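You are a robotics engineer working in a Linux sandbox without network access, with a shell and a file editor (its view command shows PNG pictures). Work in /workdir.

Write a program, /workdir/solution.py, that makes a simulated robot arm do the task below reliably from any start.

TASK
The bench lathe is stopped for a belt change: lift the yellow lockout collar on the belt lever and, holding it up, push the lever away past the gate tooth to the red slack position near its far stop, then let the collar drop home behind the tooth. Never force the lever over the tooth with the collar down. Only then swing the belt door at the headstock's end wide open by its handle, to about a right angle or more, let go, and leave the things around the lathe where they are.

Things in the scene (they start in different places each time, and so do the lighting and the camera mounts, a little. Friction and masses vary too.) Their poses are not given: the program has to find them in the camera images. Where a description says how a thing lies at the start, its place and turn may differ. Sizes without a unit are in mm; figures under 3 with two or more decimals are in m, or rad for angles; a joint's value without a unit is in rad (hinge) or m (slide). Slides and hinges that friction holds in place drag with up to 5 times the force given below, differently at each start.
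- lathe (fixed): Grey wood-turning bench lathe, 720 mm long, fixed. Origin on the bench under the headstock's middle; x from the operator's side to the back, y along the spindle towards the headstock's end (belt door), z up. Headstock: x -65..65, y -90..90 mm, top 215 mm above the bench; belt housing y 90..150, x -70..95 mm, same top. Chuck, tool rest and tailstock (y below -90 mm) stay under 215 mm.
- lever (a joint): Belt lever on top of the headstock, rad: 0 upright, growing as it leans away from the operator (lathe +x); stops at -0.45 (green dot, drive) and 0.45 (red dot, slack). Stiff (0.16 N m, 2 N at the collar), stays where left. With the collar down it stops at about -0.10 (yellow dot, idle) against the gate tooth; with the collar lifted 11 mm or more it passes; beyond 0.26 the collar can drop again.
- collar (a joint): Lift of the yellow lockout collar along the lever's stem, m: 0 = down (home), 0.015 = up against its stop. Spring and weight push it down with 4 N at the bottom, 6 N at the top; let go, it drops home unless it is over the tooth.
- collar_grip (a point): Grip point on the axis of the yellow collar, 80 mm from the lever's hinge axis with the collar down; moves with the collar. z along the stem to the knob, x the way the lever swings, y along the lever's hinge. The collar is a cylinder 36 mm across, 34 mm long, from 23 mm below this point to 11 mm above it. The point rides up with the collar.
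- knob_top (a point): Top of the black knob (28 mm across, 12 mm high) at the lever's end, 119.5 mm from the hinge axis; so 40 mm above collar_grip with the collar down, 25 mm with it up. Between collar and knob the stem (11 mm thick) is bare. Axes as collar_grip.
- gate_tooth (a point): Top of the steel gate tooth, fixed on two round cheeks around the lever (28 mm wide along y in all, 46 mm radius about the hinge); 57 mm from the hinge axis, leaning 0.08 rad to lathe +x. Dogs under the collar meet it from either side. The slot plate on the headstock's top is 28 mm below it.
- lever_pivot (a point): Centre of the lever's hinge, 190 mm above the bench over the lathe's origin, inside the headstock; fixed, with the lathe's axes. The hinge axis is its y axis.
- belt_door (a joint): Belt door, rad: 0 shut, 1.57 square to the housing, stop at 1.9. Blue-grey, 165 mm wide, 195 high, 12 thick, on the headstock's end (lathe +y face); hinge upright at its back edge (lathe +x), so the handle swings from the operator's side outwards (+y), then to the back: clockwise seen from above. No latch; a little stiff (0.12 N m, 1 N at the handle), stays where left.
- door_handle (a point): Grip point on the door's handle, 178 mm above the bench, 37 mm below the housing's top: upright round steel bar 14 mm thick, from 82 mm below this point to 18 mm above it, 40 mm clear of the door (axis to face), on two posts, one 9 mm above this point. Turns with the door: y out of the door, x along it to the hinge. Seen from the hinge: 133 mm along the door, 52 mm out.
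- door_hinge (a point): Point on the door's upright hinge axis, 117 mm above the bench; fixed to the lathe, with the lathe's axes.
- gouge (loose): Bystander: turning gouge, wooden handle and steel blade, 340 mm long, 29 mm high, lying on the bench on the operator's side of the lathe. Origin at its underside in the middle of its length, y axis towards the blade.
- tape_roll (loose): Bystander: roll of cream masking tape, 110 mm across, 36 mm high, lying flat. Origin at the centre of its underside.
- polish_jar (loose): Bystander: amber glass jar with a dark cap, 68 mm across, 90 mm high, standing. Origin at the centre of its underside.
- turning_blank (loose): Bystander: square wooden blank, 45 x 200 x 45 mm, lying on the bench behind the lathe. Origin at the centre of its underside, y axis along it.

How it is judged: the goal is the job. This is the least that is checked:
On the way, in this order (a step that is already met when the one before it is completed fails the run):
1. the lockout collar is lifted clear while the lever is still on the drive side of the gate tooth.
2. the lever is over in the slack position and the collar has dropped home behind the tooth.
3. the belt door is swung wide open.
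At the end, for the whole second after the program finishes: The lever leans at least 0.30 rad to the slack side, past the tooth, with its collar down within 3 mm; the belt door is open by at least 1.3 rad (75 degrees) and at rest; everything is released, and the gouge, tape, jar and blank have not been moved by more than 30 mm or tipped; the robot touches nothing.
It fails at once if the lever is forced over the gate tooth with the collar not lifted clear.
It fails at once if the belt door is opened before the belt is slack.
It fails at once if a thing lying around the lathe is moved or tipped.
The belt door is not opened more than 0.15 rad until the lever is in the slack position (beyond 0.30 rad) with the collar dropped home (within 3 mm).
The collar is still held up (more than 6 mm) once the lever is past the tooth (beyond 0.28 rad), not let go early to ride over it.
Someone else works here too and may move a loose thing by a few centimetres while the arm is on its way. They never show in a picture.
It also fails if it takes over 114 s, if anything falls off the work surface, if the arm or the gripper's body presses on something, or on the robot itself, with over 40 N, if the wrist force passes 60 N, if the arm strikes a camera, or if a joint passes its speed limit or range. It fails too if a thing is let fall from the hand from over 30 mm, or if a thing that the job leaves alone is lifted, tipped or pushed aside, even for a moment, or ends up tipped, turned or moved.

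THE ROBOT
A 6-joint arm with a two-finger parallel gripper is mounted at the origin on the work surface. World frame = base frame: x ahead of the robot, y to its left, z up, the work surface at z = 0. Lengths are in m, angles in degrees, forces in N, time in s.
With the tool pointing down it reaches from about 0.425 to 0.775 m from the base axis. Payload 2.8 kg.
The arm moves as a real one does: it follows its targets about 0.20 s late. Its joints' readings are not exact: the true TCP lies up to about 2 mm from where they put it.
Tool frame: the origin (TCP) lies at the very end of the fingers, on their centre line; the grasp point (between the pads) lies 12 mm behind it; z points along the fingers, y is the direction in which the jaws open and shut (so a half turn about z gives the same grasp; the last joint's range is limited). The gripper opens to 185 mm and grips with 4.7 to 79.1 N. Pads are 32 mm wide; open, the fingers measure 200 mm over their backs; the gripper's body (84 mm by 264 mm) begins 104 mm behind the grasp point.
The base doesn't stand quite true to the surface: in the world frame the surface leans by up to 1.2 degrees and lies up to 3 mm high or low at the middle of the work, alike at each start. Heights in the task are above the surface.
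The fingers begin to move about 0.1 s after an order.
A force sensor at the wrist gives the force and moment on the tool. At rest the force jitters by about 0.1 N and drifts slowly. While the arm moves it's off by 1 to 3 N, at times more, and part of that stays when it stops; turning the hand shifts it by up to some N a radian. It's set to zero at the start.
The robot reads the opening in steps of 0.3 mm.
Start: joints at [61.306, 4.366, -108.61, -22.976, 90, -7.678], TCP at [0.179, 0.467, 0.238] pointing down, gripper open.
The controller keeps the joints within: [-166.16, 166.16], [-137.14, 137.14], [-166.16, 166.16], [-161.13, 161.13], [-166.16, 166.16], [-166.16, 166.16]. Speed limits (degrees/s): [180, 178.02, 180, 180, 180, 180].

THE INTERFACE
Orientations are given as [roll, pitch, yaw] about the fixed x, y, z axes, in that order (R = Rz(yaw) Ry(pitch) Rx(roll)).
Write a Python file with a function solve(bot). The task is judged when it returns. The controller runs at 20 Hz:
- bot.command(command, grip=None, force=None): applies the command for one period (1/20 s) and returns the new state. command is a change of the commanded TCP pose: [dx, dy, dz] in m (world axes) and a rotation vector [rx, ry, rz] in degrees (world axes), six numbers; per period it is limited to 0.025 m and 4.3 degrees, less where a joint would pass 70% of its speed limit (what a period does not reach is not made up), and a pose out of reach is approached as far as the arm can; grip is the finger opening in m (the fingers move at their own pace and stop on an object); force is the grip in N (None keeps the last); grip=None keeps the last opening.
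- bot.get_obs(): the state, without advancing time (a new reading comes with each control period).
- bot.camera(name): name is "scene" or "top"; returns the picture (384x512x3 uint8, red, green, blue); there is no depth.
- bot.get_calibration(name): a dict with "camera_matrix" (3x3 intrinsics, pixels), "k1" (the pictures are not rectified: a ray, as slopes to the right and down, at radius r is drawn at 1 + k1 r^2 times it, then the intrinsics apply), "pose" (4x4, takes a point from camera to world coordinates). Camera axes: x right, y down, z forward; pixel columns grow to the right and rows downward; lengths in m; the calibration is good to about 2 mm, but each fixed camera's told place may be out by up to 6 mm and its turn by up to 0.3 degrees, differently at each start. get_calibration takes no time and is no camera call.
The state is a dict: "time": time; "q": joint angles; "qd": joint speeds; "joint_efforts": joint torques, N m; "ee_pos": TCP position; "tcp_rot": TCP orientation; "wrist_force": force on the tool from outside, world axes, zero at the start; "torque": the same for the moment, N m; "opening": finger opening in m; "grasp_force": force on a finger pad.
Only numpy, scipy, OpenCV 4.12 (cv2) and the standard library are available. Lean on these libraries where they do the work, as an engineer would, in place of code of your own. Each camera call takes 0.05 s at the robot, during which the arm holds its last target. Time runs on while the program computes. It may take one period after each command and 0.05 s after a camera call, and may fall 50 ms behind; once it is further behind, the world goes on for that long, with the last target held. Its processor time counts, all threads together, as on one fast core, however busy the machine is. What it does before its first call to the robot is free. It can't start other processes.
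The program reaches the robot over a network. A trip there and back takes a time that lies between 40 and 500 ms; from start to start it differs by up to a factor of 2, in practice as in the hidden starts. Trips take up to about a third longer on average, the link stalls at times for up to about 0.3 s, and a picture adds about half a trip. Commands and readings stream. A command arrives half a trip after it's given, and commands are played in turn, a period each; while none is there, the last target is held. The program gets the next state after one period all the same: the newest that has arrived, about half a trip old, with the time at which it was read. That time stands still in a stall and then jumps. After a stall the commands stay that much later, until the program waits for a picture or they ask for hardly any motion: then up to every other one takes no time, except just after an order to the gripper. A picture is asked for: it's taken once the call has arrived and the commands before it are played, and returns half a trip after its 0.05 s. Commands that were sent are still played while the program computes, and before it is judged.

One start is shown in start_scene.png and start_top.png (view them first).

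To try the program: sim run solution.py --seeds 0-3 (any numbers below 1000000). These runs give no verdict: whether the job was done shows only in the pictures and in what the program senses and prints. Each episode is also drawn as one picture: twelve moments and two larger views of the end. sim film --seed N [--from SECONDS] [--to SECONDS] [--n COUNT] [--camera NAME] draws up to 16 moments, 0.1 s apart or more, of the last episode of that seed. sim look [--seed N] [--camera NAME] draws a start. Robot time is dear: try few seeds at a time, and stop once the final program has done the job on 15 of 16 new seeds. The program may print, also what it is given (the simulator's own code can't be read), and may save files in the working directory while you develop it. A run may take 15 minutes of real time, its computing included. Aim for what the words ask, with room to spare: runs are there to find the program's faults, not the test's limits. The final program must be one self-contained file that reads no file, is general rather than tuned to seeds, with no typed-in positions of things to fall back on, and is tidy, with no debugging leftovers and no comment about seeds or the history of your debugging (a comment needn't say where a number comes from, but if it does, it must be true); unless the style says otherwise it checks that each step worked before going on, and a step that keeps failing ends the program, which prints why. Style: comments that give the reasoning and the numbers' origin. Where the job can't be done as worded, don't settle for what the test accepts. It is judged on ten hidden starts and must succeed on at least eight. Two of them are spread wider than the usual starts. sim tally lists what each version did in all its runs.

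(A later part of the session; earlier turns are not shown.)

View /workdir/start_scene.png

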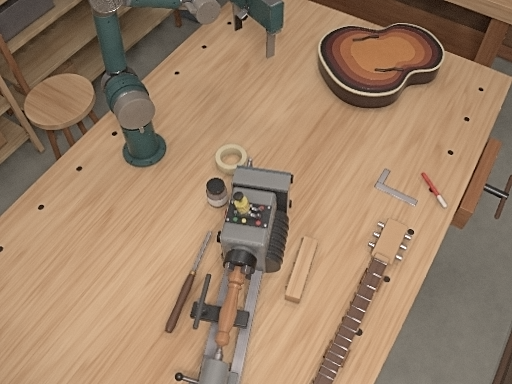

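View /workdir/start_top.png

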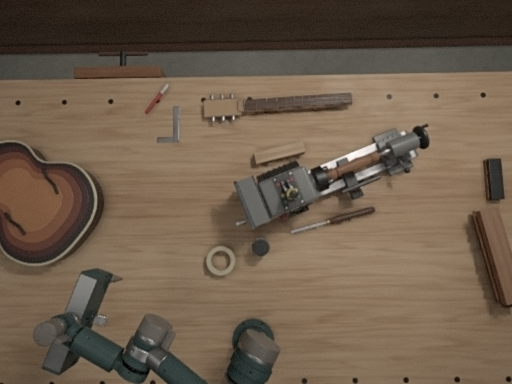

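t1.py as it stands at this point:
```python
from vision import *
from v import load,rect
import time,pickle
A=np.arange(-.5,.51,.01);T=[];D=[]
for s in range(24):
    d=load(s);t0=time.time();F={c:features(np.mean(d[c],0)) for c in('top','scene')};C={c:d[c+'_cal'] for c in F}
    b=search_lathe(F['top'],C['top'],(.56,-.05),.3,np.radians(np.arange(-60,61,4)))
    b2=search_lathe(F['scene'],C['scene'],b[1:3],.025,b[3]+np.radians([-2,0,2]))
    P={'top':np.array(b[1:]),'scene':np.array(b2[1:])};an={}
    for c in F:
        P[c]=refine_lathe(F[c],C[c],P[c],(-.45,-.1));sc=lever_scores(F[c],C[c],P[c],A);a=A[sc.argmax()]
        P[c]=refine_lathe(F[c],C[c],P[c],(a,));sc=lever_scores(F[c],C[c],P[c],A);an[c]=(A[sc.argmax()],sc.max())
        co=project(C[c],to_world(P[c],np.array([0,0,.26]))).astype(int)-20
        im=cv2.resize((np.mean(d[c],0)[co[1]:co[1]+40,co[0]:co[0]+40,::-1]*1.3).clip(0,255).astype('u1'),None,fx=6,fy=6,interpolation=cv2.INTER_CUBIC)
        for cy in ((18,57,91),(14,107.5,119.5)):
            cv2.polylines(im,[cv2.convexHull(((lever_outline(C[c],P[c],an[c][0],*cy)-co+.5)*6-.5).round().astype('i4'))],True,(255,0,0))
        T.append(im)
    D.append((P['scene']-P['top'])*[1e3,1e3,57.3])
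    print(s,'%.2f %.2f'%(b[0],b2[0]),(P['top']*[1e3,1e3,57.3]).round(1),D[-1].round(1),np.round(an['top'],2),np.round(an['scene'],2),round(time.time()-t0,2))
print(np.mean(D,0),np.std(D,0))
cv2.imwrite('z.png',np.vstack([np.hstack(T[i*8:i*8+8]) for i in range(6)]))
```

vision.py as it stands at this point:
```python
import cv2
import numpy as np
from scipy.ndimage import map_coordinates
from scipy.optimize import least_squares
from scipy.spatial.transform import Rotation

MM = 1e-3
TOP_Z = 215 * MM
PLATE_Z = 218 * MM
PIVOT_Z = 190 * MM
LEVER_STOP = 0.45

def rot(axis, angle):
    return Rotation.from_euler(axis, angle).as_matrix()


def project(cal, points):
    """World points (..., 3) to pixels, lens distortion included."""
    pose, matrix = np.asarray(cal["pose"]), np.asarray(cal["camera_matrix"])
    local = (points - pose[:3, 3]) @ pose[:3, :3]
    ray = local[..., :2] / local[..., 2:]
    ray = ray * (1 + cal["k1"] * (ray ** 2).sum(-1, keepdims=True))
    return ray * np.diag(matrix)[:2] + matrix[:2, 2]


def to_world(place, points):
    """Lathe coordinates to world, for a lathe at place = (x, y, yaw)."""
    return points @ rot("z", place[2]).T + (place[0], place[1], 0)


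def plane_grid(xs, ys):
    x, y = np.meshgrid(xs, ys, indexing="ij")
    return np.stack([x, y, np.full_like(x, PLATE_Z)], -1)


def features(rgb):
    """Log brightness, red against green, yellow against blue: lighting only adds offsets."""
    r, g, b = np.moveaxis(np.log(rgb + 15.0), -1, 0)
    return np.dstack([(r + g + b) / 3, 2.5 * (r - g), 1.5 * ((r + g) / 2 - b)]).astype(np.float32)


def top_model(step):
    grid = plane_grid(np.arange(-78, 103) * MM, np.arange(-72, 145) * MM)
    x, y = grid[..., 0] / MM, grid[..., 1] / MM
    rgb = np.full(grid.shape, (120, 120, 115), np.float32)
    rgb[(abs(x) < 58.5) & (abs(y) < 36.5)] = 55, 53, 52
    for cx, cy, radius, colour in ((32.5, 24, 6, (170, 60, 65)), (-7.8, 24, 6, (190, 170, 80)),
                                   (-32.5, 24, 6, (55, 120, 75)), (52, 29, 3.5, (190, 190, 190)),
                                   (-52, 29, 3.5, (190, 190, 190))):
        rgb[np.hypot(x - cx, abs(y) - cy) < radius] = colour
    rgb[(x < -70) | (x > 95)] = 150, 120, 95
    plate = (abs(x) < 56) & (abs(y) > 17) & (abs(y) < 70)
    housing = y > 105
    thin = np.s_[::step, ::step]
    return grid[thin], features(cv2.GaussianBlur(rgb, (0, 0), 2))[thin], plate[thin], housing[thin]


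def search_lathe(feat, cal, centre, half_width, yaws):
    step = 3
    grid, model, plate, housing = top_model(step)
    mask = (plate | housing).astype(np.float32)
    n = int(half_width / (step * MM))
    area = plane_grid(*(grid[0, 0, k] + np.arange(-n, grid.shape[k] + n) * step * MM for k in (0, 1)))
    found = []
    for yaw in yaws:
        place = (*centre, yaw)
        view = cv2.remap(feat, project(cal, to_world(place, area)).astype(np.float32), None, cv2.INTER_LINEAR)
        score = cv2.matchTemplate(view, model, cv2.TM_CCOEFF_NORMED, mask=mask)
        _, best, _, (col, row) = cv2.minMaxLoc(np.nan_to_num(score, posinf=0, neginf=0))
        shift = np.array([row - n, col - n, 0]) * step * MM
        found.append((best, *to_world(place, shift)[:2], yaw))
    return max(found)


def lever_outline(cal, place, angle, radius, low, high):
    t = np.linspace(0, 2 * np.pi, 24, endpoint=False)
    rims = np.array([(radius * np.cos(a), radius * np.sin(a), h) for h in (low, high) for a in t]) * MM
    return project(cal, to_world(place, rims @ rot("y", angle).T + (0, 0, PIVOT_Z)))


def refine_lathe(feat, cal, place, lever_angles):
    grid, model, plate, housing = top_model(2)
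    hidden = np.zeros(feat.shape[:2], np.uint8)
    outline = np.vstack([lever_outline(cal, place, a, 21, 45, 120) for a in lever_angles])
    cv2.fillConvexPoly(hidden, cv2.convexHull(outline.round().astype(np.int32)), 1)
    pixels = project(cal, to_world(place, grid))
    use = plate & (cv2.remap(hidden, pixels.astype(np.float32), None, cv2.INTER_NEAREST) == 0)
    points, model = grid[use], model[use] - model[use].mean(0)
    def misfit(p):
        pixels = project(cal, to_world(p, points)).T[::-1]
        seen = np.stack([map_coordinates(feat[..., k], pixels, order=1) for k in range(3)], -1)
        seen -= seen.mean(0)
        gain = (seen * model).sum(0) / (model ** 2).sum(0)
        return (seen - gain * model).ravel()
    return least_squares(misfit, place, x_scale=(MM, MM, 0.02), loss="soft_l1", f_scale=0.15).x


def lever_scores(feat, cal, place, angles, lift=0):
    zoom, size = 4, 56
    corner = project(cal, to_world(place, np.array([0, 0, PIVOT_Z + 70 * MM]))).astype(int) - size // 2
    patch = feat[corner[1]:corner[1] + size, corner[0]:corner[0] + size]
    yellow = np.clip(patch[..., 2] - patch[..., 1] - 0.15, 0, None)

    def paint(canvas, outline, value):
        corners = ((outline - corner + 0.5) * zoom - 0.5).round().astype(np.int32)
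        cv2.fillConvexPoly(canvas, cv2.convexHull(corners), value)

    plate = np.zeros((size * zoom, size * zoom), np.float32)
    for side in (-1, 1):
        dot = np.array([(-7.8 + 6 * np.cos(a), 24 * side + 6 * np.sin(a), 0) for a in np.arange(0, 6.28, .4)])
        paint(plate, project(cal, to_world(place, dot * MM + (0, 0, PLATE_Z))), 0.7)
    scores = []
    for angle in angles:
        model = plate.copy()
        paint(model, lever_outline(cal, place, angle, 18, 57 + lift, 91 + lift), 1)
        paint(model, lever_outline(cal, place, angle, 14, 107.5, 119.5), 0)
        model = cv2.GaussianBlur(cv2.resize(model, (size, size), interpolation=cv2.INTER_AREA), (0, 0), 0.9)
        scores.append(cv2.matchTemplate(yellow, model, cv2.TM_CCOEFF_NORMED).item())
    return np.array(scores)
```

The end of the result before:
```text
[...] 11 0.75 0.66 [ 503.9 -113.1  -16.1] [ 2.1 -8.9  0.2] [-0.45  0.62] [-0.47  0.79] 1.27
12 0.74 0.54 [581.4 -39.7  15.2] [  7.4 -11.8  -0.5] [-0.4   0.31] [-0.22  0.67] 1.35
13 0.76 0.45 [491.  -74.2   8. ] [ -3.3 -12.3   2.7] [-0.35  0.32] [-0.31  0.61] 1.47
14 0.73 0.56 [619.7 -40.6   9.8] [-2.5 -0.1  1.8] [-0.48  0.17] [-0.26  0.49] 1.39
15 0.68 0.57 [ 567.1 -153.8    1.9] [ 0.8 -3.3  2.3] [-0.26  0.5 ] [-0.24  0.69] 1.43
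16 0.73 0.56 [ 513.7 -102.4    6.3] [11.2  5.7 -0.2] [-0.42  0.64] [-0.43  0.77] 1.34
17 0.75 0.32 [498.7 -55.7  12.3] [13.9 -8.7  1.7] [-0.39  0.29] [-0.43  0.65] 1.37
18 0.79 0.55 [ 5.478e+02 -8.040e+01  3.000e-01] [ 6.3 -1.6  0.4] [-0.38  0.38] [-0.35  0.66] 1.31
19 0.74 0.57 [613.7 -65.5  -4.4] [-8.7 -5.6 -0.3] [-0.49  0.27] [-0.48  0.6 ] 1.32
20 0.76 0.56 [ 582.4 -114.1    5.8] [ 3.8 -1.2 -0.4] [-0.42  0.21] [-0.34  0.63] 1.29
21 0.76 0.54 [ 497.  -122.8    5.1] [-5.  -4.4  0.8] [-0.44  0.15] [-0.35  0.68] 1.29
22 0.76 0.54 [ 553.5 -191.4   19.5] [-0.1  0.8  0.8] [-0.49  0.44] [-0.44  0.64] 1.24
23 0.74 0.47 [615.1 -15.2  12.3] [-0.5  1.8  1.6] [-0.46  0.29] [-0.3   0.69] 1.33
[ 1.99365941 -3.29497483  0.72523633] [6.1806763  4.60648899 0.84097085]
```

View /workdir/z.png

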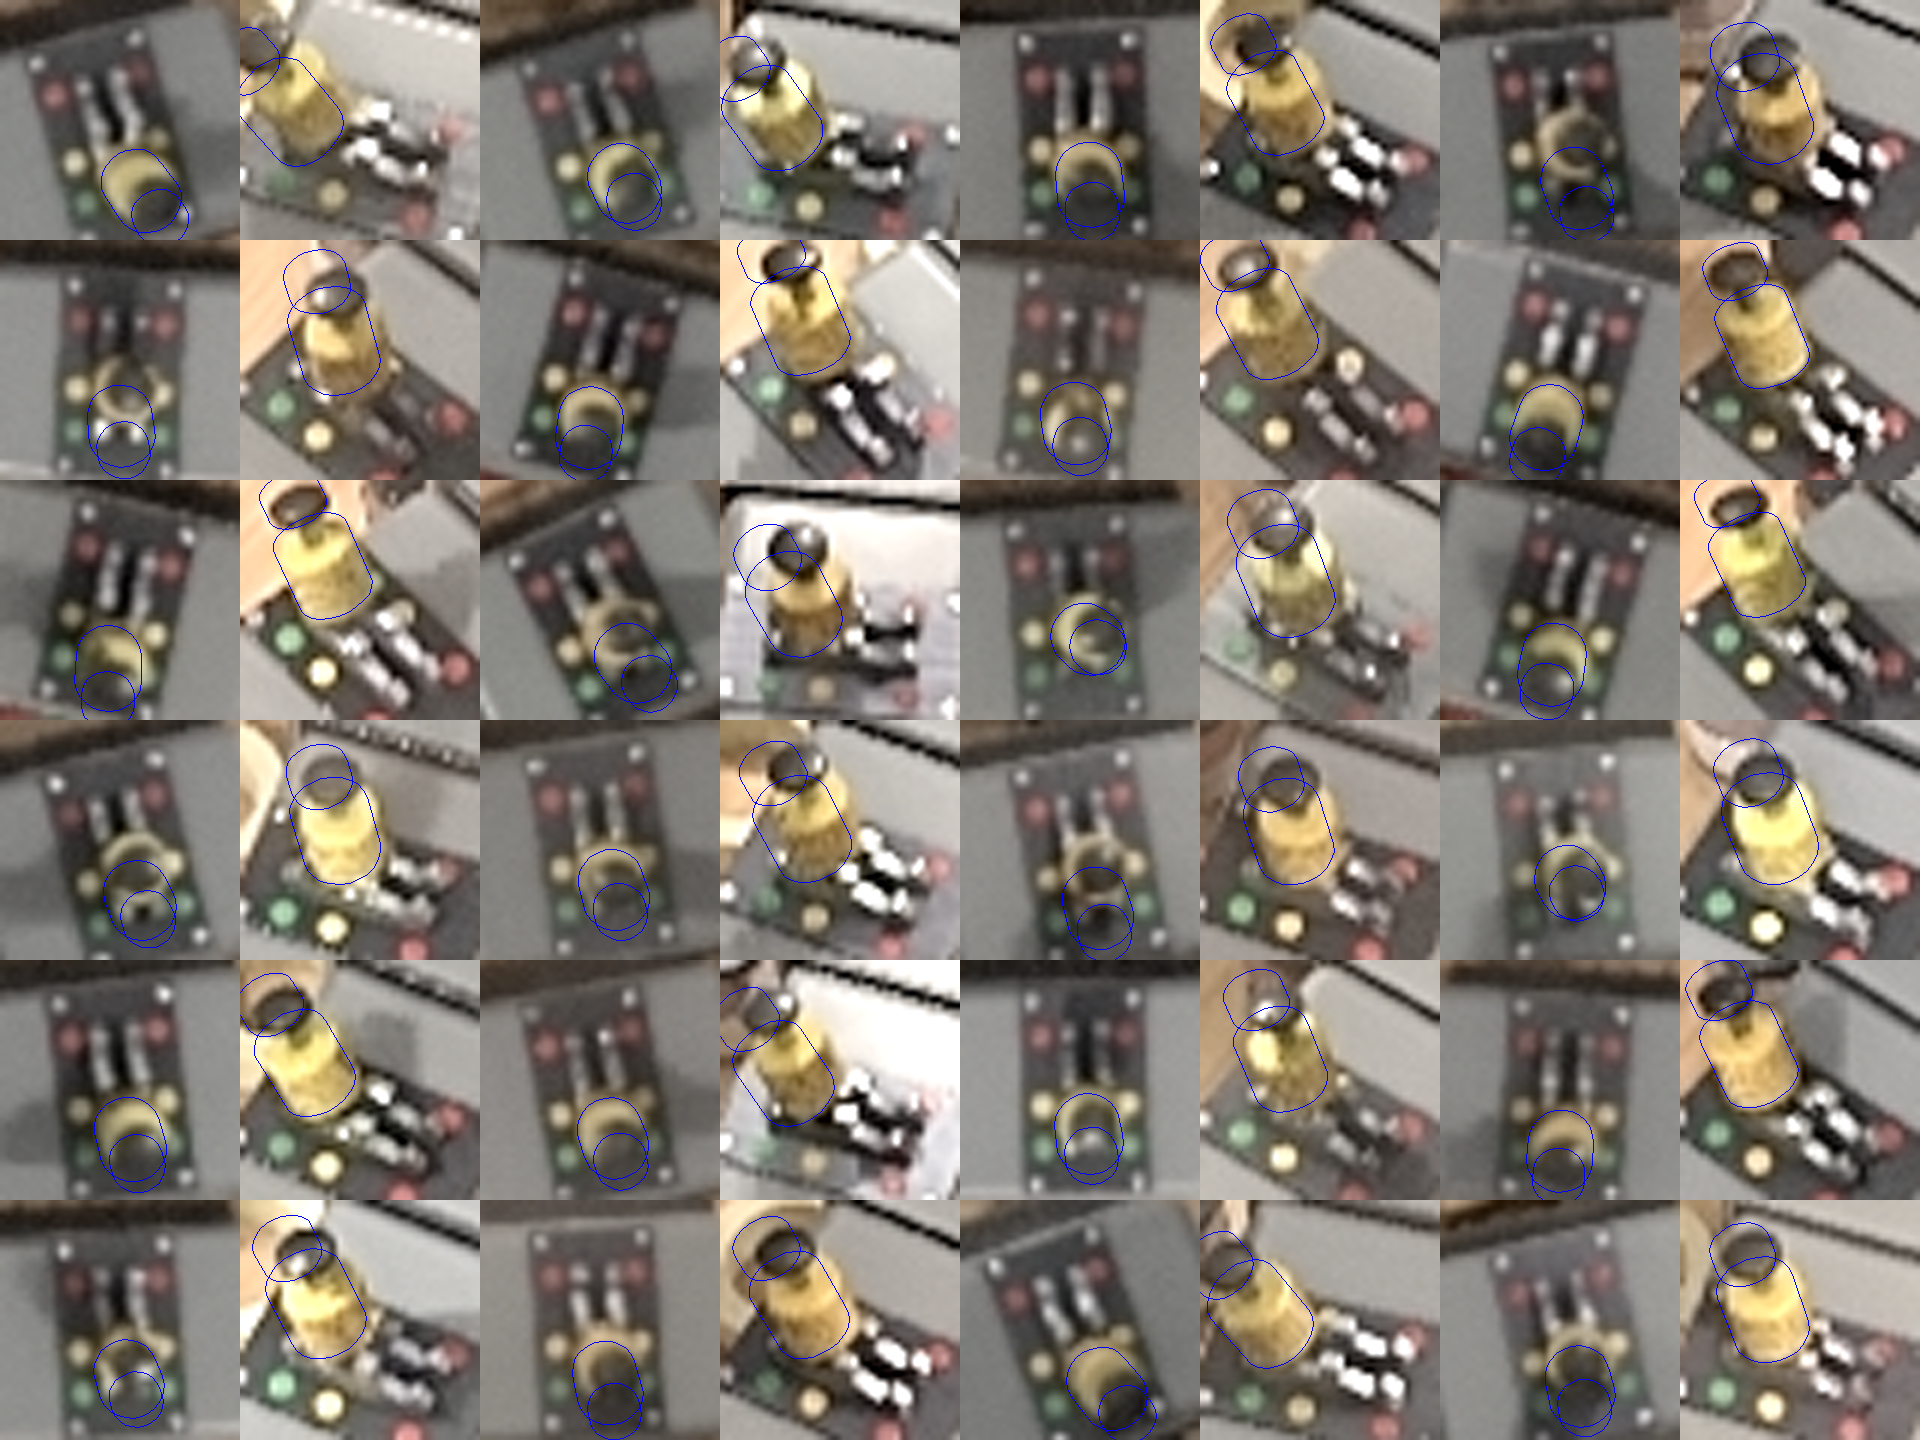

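```bash
cd /workdir; python3 - <<'E'
s=open('vision.py').read()
s=s[:s.index('def lever_scores')]+'''def lever_scores(feat, cal, place, angles, lift=0):
    zoom, size = 4, 64
    corner = project(cal, to_world(place, np.array([0, 0, PIVOT_Z + 70 * MM]))).astype(int) - size // 2
    patch = feat[corner[1]:corner[1] + size, corner[0]:corner[0] + size]

    def paint(canvas, outline, colour):
        corners = ((outline - corner + 0.5) * zoom - 0.5).round().astype(np.int32)
        cv2.fillConvexPoly(canvas, cv2.convexHull(corners), colour)

    def on_plate(xy):
        return project(cal, to_world(place, np.c_[np.multiply(xy, MM), np.full(len(xy), PLATE_Z)]))

    backdrop = np.full((size * zoom, size * zoom, 3), WOOD, np.float32)
    box = np.array([(1, 1), (1, -1), (-1, -1), (-1, 1)])
    paint(backdrop, on_plate(box * (65, 150)), GREY)
    paint(backdrop, on_plate(box * PLATE_HALF), DARK)
    for x, y, radius, colour in PLATE_MARKS:
        for side in (-1, 1):
            paint(backdrop, on_plate(CIRCLE * radius + (x, side * y)), colour)
    swept = np.zeros((size * zoom, size * zoom), np.float32)
    for angle in angles:
        paint(swept, lever_outline(cal, place, angle, 22, 57, 120), 1)
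    swept = cv2.resize(swept, (size, size), interpolation=cv2.INTER_AREA) > 0.5
    seen = patch[swept] - patch[swept].mean(0)
    scores = []
    for angle in angles:
        model = backdrop.copy()
        paint(model, lever_outline(cal, place, angle, 18, 57 + lift, 91 + lift), YELLOW)
        paint(model, lever_outline(cal, place, angle, 14, 107.5, 119.5), DARK)
        model = cv2.GaussianBlur(cv2.resize(model, (size, size), interpolation=cv2.INTER_AREA), (0, 0), 0.7)
        model = features(model)[swept]
        scores.append(np.mean([np.corrcoef(seen[:, k], model[:, k])[0, 1] for k in (0, 2)]))
    return np.array(scores)
'''
s=s.replace("def rot(",'''WOOD, GREY, DARK, YELLOW = (150, 120, 95), (120, 120, 115), (55, 53, 52), (170, 150, 70)
PLATE_HALF = (58.5, 36.5)
PLATE_MARKS = ((32.5, 24, 6, (170, 60, 65)), (-7.8, 24, 6, (190, 170, 80)), (-32.5, 24, 6, (55, 120, 75)),
               (52, 29, 3.5, (190, 190, 190)), (-52, 29, 3.5, (190, 190, 190)))
CIRCLE = np.array([(np.cos(a), np.sin(a)) for a in np.radians(np.arange(0, 360, 15))])

def rot(''',1)
open('vision.py','w').write(s)
E
python3 t1.py
```

View /workdir/z.png

```text
0 0.73 0.45 [ 555.2 -198.3   16.5] [ 1.2 -5.5  5. ] [-0.45  0.49] [-0.39  0.51] 1.42
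1 0.76 0.49 [638.  -18.   17.4] [ 10.  -11.7   4.6] [-0.41  0.4 ] [-0.35  0.49] 1.34
2 0.74 0.51 [486.6 -57.2   3.8] [-7.   1.7  1. ] [-0.35  0.53] [-0.31  0.65] 1.29
3 0.76 0.57 [ 617.  -149.3    7.8] [ 1.  -0.8  1.6] [-0.17  0.39] [-0.18  0.63] 1.33
4 0.81 0.60 [ 563.  -131.1   -4.5] [-2.4 -3.2  0.5] [-0.41  0.33] [-0.16  0.77] 1.31
5 0.75 0.56 [ 564.2 -169.4  -17. ] [ 1.2 -7.2  1.5] [-0.41  0.54] [-0.39  0.64] 1.37
6 0.77 0.67 [ 581.1 -198.    -6.6] [-0.1 -1.6  0.6] [-0.44  0.43] [-0.43  0.73] 1.35
7 0.76 0.62 [495.3 -41.2 -13. ] [-1.5  3.8  0.3] [-0.44  0.52] [-0.38  0.59] 1.37
8 0.70 0.68 [ 449.8 -165.2  -12.3] [11.9 -4.9  0.5] [-0.43  0.46] [-0.43  0.67] 1.33
9 0.75 0.35 [625.  -57.8  26.8] [-7.5 -3.7  0.6] [-0.24  0.5 ] [-0.2   0.45] 1.33
10 0.74 0.47 [ 581.6 -206.     1.9] [ 9.2 -2.7  1. ] [-0.19  0.36] [-0.22  0.59] 1.31
11 0.75 0.66 [ 503.9 -113.1  -16.2] [ 2.1 -8.9  0.3] [-0.42  0.43] [-0.41  0.68] 1.32
12 0.74 0.54 [581.1 -39.6  14.9] [  7.5 -12.1  -0. ] [-0.19  0.39] [-0.17  0.7 ] 1.35
13 0.76 0.45 [491.  -74.1   8. ] [ -3.8 -13.5   4.6] [-0.26  0.44] [-0.21  0.53] 1.33
14 0.73 0.56 [619.5 -40.6   9.6] [-2.4 -0.2  2. ] [-0.19  0.23] [-0.2  0.7] 1.3
15 0.68 0.57 [ 567.2 -153.8    1.9] [ 0.6 -3.3  2.4] [-0.24  0.29] [-0.18  0.76] 1.3
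16 0.73 0.56 [ 513.7 -102.4    6.3] [11.2  5.6 -0. ] [-0.4   0.51] [-0.4   0.71] 1.28
17 0.75 0.32 [498.7 -55.8  12.4] [14.1 -9.   1.7] [-0.36  0.56] [-0.39  0.54] 1.37
18 0.79 0.55 [ 5.478e+02 -8.030e+01  3.000e-01] [ 6.2 -1.8  0.8] [-0.33  0.44] [-0.28  0.7 ] 1.29
19 0.74 0.57 [613.7 -65.5  -4.4] [-8.9 -5.8  0.2] [-0.46  0.54] [-0.43  0.69] 1.34
20 0.76 0.56 [ 582.4 -114.1    5.8] [ 3.8 -1.2 -0.4] [-0.32  0.41] [-0.27  0.71] 1.33
21 0.76 0.54 [ 497.  -122.8    5.1] [-5.2 -4.5  1.2] [-0.32  0.51] [-0.27  0.68] 1.31
22 0.76 0.54 [ 553.5 -191.4   19.5] [-0.   0.7  0.9] [-0.43  0.54] [-0.43  0.64] 1.36
23 0.74 0.47 [615.  -15.3  12.3] [-0.8  1.4  2.1] [-0.31  0.28] [-0.27  0.69] 1.29
[ 1.68352218 -3.6736714   1.38635262] [6.27052052 4.84088619 1.44072392]
```

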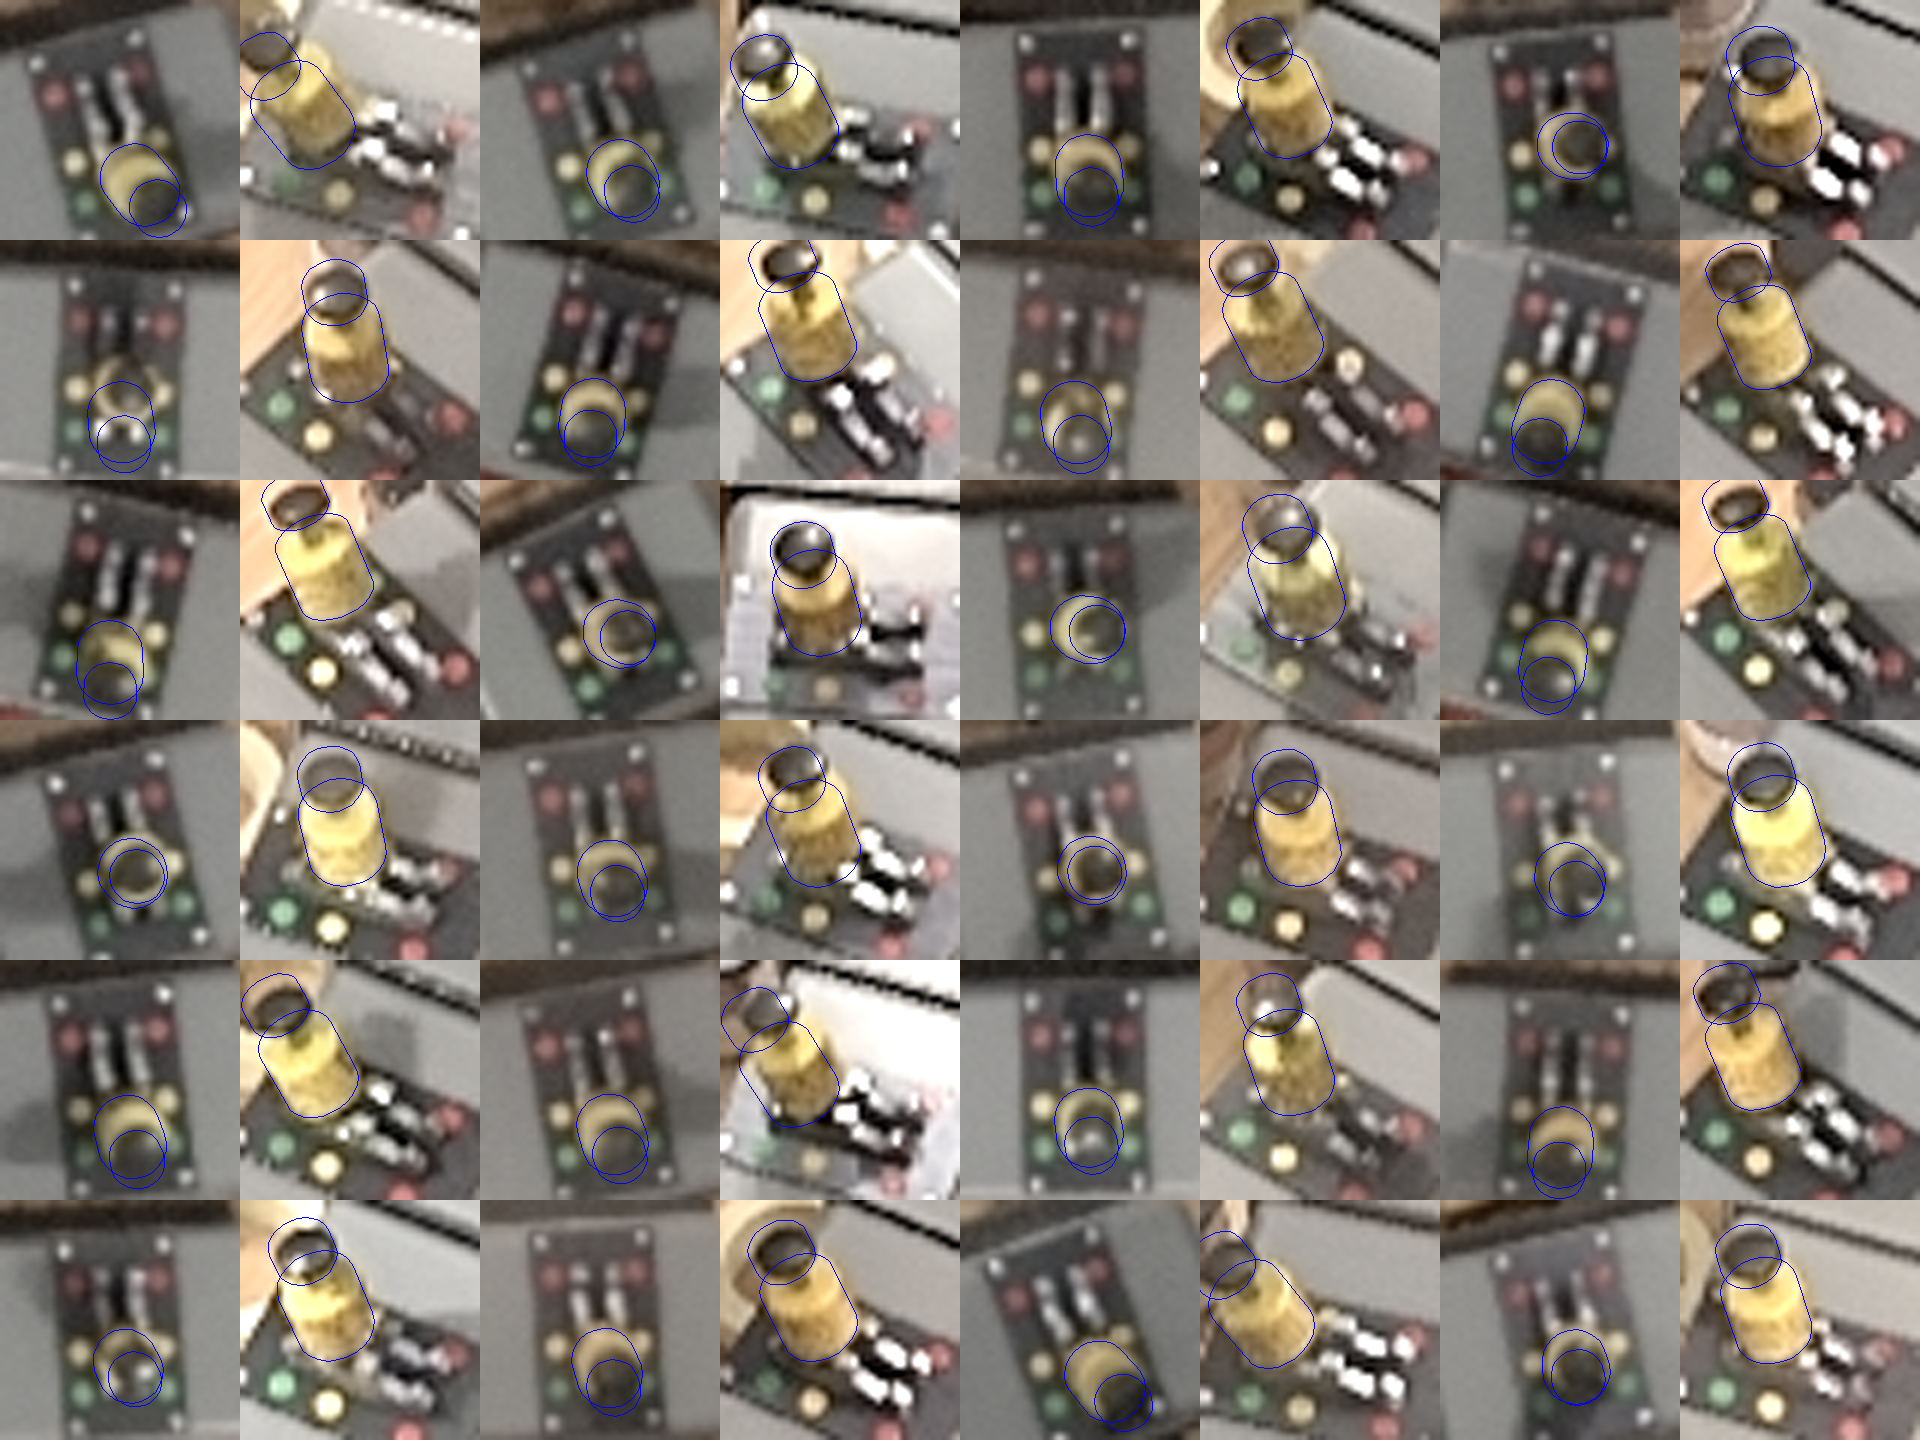

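```bash
cd /workdir; cat > ex1_body.py <<'E'

import pickle
LOG=[]
class Arm:
    def __init__(s,bot):
        s.bot=bot;s.o=bot.get_obs();s.p=s.o['ee_pos'].copy();s.R=Rotation.from_euler('xyz',s.o['tcp_rot'],degrees=True).as_matrix();s.tag=''
    def step(s,p,R,**k):
        s.o=s.bot.command(np.r_[p-s.p,Rotation.from_matrix(R@s.R.T).as_rotvec(degrees=True)],**k);s.p,s.R=p.copy(),R
        LOG.append(dict(s.o,cp=s.p,cR=s.R,tag=s.tag))
    def wait(s,t,**k):
        for i in range(int(t*20)): s.step(s.p,s.R,**(k if i==0 else {}))
    def move(s,p,R,v=.2,w=45,stop=None):
        p0,R0=s.p,s.R;rv=Rotation.from_matrix(R@R0.T).as_rotvec()
        n=int(20*max(np.linalg.norm(p-p0)/v,np.degrees(np.linalg.norm(rv))/w,.3))
        for i in range(1,n+1):
            u=i/n
            if not stop:u=u*u*(3-2*u)
            s.step(p0+u*(p-p0),Rotation.from_rotvec(u*rv).as_matrix()@R0)
            if stop and stop(s.o):return True
def solve(bot):
    C={c:bot.get_calibration(c) for c in('top','scene')};F={c:features(bot.camera(c).astype(float)) for c in C}
    b=search_lathe(F['top'],C['top'],(.56,-.05),.3,np.radians(np.arange(-60,61,4)))
    pl=refine_lathe(F['top'],C['top'],np.array(b[1:]),(-.45,-.1));print(pl)
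    a=Arm(bot);W=lambda *x:to_world(pl,np.array(x)*MM);L=rot('z',pl[2]);D=rot('x',np.pi)
    try:
        a.move(a.p+(0,0,.12),a.R);Rx=L@rot('z',np.pi/2)@D
        a.wait(.1,grip=.05)
        a.move(W(0,-68,350),Rx);a.move(W(0,-68,228),Rx,v=.1);a.wait(1.2);f0=a.o['wrist_force']
        a.tag='z';a.move(W(0,-68,200),Rx,v=.003,stop=lambda o:o['wrist_force'][2]-f0[2]>3);a.wait(1);z=a.o['ee_pos'][2]*1e3;print('z',z)
        a.tag='';a.move(W(0,-68,z+8),Rx);a.wait(1.5,grip=.185)
        a.move(W(0,-68,z-17),Rx,v=.03);a.wait(1)
        a.tag='x';a.wait(3,grip=.12,force=5);a.wait(1.5,force=15);a.wait(1.,grip=.17);
        a.tag='';a.move(W(4,-68,z-17),Rx,v=.03);a.wait(1)
        a.tag='x2';a.wait(2.5,grip=.12,force=5);a.wait(1.,grip=.18);
        a.tag='k';a.move(W(0,-68,350),Rx)
        for th in(-.45,.45,0):
            a.move(W(85*np.sin(th),0,350),L@rot('y',th)@D);a.wait(.8);print(th,a.o['q'],a.o['ee_pos']-a.p,a.o['wrist_force'])
        a.move(W(150,283,350),L@D);a.wait(.8);print(a.o['q'],a.o['ee_pos']-a.p,a.o['wrist_force'])
    finally: pickle.dump(LOG,open('log1.pkl','wb'))
E
cat vision.py ex1_body.py > ex1.py; sim run ex1.py --seeds 4
python3 -c "
import pickle,numpy as np
np.set_printoptions(precision=2,suppress=True,linewidth=160)
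L=pickle.load(open('log1.pkl','rb'))
Z=[l for l in L if l['tag']=='z']
for l in Z[-45::2]+[l for l in L if l['tag'][:1]=='x'][::3]: print(l['tag'],'%.2f'%l['time'],l['cp']*1e3,(l['ee_pos']-l['cp'])*1e3,l['wrist_force'],'%.1f %.1f'%(l['opening']*1e3,l['grasp_force']))
"
```

```text
seed 4: ran (40.79 s, 0.89 s of it while the program computed)
  peaks (forces smoothed over 0.04 s; joint_speed as a share of its limit): {'wrist_N': 33.83, 'joint_speed': 0.7}
  printed:
    [ 0.56286385 -0.13102738 -0.08103791]
    z 210.99603971113567
    -0.45 [ -25.4340547    -4.90839809 -118.58930622  -48.00371979   98.90431023
      -18.87577611] [ 0.00015092 -0.00026767  0.00042644] [-0.34815611  3.22897726 -1.37882659]
    0.45 [-17.35134201  45.21780186  -8.92646103  52.86106799  86.2356417
     -12.11314689] [-8.10916397e-03 -5.56034342e-05  3.54472361e-03] [0.30726327 3.00165911 0.50101499]
    0 [-19.4449395   15.74497659 -69.4492709    5.64342117  89.78786469
     -14.85180181] [ 0.00925483 -0.00118813  0.00439062] [ 0.4819296   3.09547734 -0.09718732]
    [ 4.71938868 55.14935239 -0.15167149 34.61860561 90.19356619  9.4024429 ] [-0.00382776 -0.01052066  0.00017029] [0.29565367 3.15648912 0.11508636]
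seed 4 drawn, picture: /workdir/pics/film_27_4.png
1 run
z 13.82 [ 557.36 -198.8   212.65] [-0.02 -0.09  1.88] [ 0.57 -0.55 -0.02] 49.9 0.0
z 13.90 [ 557.36 -198.8   212.34] [-0.03 -0.07  1.95] [ 0.59 -0.4   0.09] 49.9 0.0
z 14.01 [ 557.36 -198.8   212.04] [-0.03 -0.08  1.9 ] [ 0.58 -0.39  0.3 ] 49.9 0.0
z 14.11 [ 557.36 -198.8   211.74] [-0.01 -0.06  1.93] [ 0.71 -0.47 -0.02] 49.9 0.0
z 14.21 [ 557.36 -198.8   211.44] [-0.01 -0.08  1.94] [ 0.53 -0.55  0.31] 49.9 0.0
z 14.32 [ 557.36 -198.8   211.14] [-0.02 -0.07  1.89] [ 0.59 -0.42 -0.05] 49.9 0.0
z 14.42 [ 557.36 -198.8   210.84] [-0.02 -0.06  1.87] [ 0.67 -0.45  0.11] 49.9 0.0
z 14.51 [ 557.36 -198.8   210.54] [-0.03 -0.09  1.92] [ 0.65 -0.69  0.27] 49.9 0.0
z 14.61 [ 557.36 -198.8   210.24] [-0.02 -0.09  1.91] [ 0.63 -0.57  0.27] 49.9 0.0
z 14.72 [ 557.36 -198.8   209.94] [-0.01 -0.06  1.92] [ 0.59 -0.47  0.03] 49.9 0.0
z 14.79 [ 557.36 -198.8   209.63] [-0.01 -0.06  1.97] [ 0.54 -0.56  0.04] 49.9 0.0
z 14.92 [ 557.36 -198.8   209.33] [-0.03 -0.07  1.88] [ 0.65 -0.61  0.1 ] 49.9 0.0
z 15.00 [ 557.36 -198.8   209.03] [ 0.01 -0.07  2.02] [-1.98  0.35  3.33] 49.9 1.7
z 15.12 [ 557.36 -198.8   209.03] [ 0.07 -0.1   2.01] [-3.67  1.26  5.7 ] 49.9 2.8
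z 15.21 [ 557.36 -198.8   209.03] [ 0.12 -0.1   2.03] [-6.4   2.4   9.34] 49.9 4.6
z 15.31 [ 557.36 -198.8   209.03] [ 0.14 -0.12  1.97] [-8.36  1.9  11.76] 49.9 5.9
z 15.39 [ 557.36 -198.8   209.03] [ 0.27 -0.15  2.01] [-8.23  1.81 12.23] 49.9 6.0
z 15.51 [ 557.36 -198.8   209.03] [ 0.29 -0.17  1.97] [-11.04   2.87  15.24] 50.2 7.6
z 15.62 [ 557.36 -198.8   209.03] [ 0.33 -0.17  2.  ] [-11.94   3.21  16.4 ] 50.2 8.1
z 15.72 [ 557.36 -198.8   209.03] [ 0.31 -0.17  1.97] [-12.42   3.35  17.02] 50.2 8.3
z 15.81 [ 557.36 -198.8   209.03] [ 0.31 -0.16  1.97] [-12.49   3.42  17.09] 50.2 8.4
z 15.92 [ 557.36 -198.8   209.03] [ 0.33 -0.17  1.99] [-12.45   3.47  17.03] 50.2 8.4
z 16.01 [ 557.36 -198.8   209.03] [ 0.31 -0.18  1.96] [-12.5    3.42  17.16] 50.2 8.4
x 19.67 [ 557.36 -198.8   194.  ] [0.15 0.28 0.4 ] [ 0.59 -0.52  0.19] 184.7 0.0
x 19.81 [ 557.36 -198.8   194.  ] [0.14 0.3  0.37] [ 0.49 -0.4   0.07] 184.7 0.0
x 19.96 [ 557.36 -198.8   194.  ] [0.13 0.29 0.36] [ 0.42 -0.43  0.14] 184.7 0.0
x 20.11 [ 557.36 -198.8   194.  ] [0.13 0.28 0.35] [ 0.38 -0.37  0.06] 179.4 0.0
x 20.26 [ 557.36 -198.8   194.  ] [0.18 0.41 0.36] [ 0.45 -0.45  0.26] 153.5 0.0
x 20.42 [ 557.36 -198.8   194.  ] [0.67 0.39 0.33] [10.25 -3.37 -4.6 ] 138.8 5.0
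x 20.56 [ 557.36 -198.8   194.  ] [0.76 0.41 0.32] [10.34 -3.28 -4.24] 138.5 5.0
x 20.71 [ 557.36 -198.8   194.  ] [0.75 0.39 0.32] [10.28 -3.37 -4.18] 138.5 5.0
x 20.87 [ 557.36 -198.8   194.  ] [0.75 0.41 0.31] [10.5  -3.37 -4.27] 138.5 5.0
x 21.01 [ 557.36 -198.8   194.  ] [0.75 0.37 0.33] [10.35 -3.22 -4.43] 138.5 5.0
x 21.17 [ 557.36 -198.8   194.  ] [0.76 0.38 0.31] [10.21 -3.27 -4.23] 138.5 5.0
x 21.31 [ 557.36 -198.8   194.  ] [0.77 0.4  0.33] [10.39 -3.37 -4.27] 138.5 5.0
x 21.45 [ 557.36 -198.8   194.  ] [0.75 0.38 0.33] [10.33 -3.4  -4.3 ] 138.5 5.0
x 21.62 [ 557.36 -198.8   194.  ] [0.75 0.37 0.33] [10.32 -3.26 -4.34] 138.5 5.0
x 21.76 [ 557.36 -198.8   194.  ] [0.75 0.4  0.31] [10.26 -3.32 -4.26] 138.5 5.0
x 21.92 [ 557.36 -198.8   194.  ] [0.76 0.41 0.33] [10.33 -3.23 -4.3 ] 138.5 5.0
x 22.07 [ 557.36 -198.8   194.  ] [0.76 0.39 0.33] [10.4  -3.37 -4.24] 138.5 5.0
x 22.22 [ 557.36 -198.8   194.  ] [0.76 0.41 0.32] [10.38 -3.17 -4.31] 138.5 5.0
x 22.36 [ 557.36 -198.8   194.  ] [0.78 0.41 0.33] [10.35 -3.27 -4.21] 138.5 5.0
x 22.52 [ 557.36 -198.8   194.  ] [0.77 0.4  0.33] [10.38 -3.28 -4.27] 138.5 5.0
x 22.67 [ 557.36 -198.8   194.  ] [0.76 0.39 0.33] [10.33 -3.2  -4.32] 138.5 5.0
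x 22.82 [ 557.36 -198.8   194.  ] [0.77 0.38 0.33] [10.38 -3.27 -4.32] 138.5 5.0
x 22.97 [ 557.36 -198.8   194.  ] [1.04 0.41 0.32] [ 34.44 -10.63 -18.24] 137.9 15.7
x 23.10 [ 557.36 -198.8   194.  ] [1.86 0.34 0.19] [ 29.89  -9.24 -13.99] 136.3 15.0
x 23.27 [ 557.36 -198.8   194.  ] [1.83 0.33 0.18] [ 29.84  -9.36 -13.89] 136.3 15.0
x 23.41 [ 557.36 -198.8   194.  ] [1.87 0.35 0.2 ] [ 29.8   -9.31 -14.01] 136.3 15.0
x 23.56 [ 557.36 -198.8   194.  ] [1.85 0.36 0.17] [ 29.85  -9.16 -14.  ] 136.3 15.0
x 23.71 [ 557.36 -198.8   194.  ] [1.85 0.36 0.17] [ 29.77  -9.32 -13.96] 136.3 15.0
x 23.87 [ 557.36 -198.8   194.  ] [1.84 0.37 0.17] [ 29.89  -9.31 -14.  ] 136.3 15.0
x 24.01 [ 557.36 -198.8   194.  ] [1.85 0.36 0.18] [ 29.84  -9.18 -13.98] 136.3 15.0
x 24.17 [ 557.36 -198.8   194.  ] [1.86 0.37 0.18] [ 29.78  -9.27 -14.01] 136.3 15.0
x 24.31 [ 557.36 -198.8   194.  ] [1.84 0.37 0.16] [ 29.83  -9.23 -13.95] 136.3 15.0
x 24.46 [ 557.36 -198.8   194.  ] [1.85 0.36 0.17] [ 29.85  -9.18 -13.98] 136.3 15.0
x 24.61 [ 557.36 -198.8   194.  ] [1.59 0.41 0.04] [ 0.65 -0.3  -0.41] 141.6 0.0
x 24.76 [ 557.36 -198.8   194.  ] [ 1.34  0.5  -0.17] [ 0.85 -0.41  0.12] 165.7 0.0
x 24.91 [ 557.36 -198.8   194.  ] [ 0.79  0.76 -0.62] [ 0.38 -0.67 -0.07] 169.7 0.0
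x 25.07 [ 557.36 -198.8   194.  ] [ 0.5   0.91 -0.88] [ 0.44 -0.58 -0.14] 170.0 0.0
x2 26.52 [ 561.35 -199.13  194.  ] [-0.    0.17  0.25] [ 0.23 -0.56 -0.14] 170.0 0.0
x2 26.65 [ 561.35 -199.13  194.  ] [0.04 0.15 0.31] [ 0.44 -0.52 -0.08] 170.0 0.0
x2 26.82 [ 561.35 -199.13  194.  ] [0.04 0.14 0.3 ] [ 0.32 -0.58 -0.19] 170.0 0.0
x2 26.97 [ 561.35 -199.13  194.  ] [0.05 0.14 0.3 ] [ 0.36 -0.52 -0.26] 155.7 0.0
x2 27.10 [ 561.35 -199.13  194.  ] [0.15 0.14 0.37] [12.62 -3.22 -5.46] 131.7 6.4
x2 27.27 [ 561.35 -199.13  194.  ] [0.51 0.1  0.4 ] [10.39 -3.03 -4.61] 131.0 5.0
x2 27.42 [ 561.35 -199.13  194.  ] [0.49 0.12 0.33] [10.29 -3.23 -4.63] 131.0 5.0
x2 27.57 [ 561.35 -199.13  194.  ] [0.51 0.1  0.39] [10.2  -3.21 -4.72] 131.0 5.0
x2 27.72 [ 561.35 -199.13  194.  ] [0.51 0.12 0.37] [10.38 -3.05 -4.54] 131.0 5.0
x2 27.86 [ 561.35 -199.13  194.  ] [0.49 0.12 0.36] [10.31 -3.02 -4.73] 131.0 5.0
x2 28.01 [ 561.35 -199.13  194.  ] [0.5  0.12 0.37] [10.33 -3.1  -4.66] 131.0 5.0
x2 28.16 [ 561.35 -199.13  194.  ] [0.5  0.12 0.38] [10.31 -3.21 -4.6 ] 131.0 5.0
x2 28.32 [ 561.35 -199.13  194.  ] [0.5  0.11 0.36] [10.27 -3.22 -4.73] 131.0 5.0
x2 28.46 [ 561.35 -199.13  194.  ] [0.51 0.13 0.37] [10.26 -3.23 -4.58] 131.0 5.0
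x2 28.61 [ 561.35 -199.13  194.  ] [0.48 0.08 0.35] [10.2  -3.16 -4.61] 131.0 5.0
x2 28.76 [ 561.35 -199.13  194.  ] [0.5  0.11 0.37] [10.35 -3.06 -4.73] 131.0 5.0
x2 28.92 [ 561.35 -199.13  194.  ] [0.5  0.11 0.36] [10.21 -3.09 -4.59] 131.0 5.0
x2 29.07 [ 561.35 -199.13  194.  ] [0.49 0.12 0.35] [10.32 -3.17 -4.72] 131.0 5.0
x2 29.21 [ 561.35 -199.13  194.  ] [0.5  0.11 0.35] [10.34 -3.04 -4.68] 131.0 5.0
x2 29.36 [ 561.35 -199.13  194.  ] [0.4  0.11 0.33] [ 0.4  -0.89 -0.38] 131.4 0.0
x2 29.51 [ 561.35 -199.13  194.  ] [0.4  0.1  0.33] [ 0.49 -0.58 -0.1 ] 152.9 0.0
x2 29.66 [ 561.35 -199.13  194.  ] [0.41 0.1  0.35] [ 0.38 -0.58 -0.09] 176.9 0.0
x2 29.81 [ 561.35 -199.13  194.  ] [0.4  0.1  0.32] [ 0.32 -0.52 -0.1 ] 180.0 0.0
```

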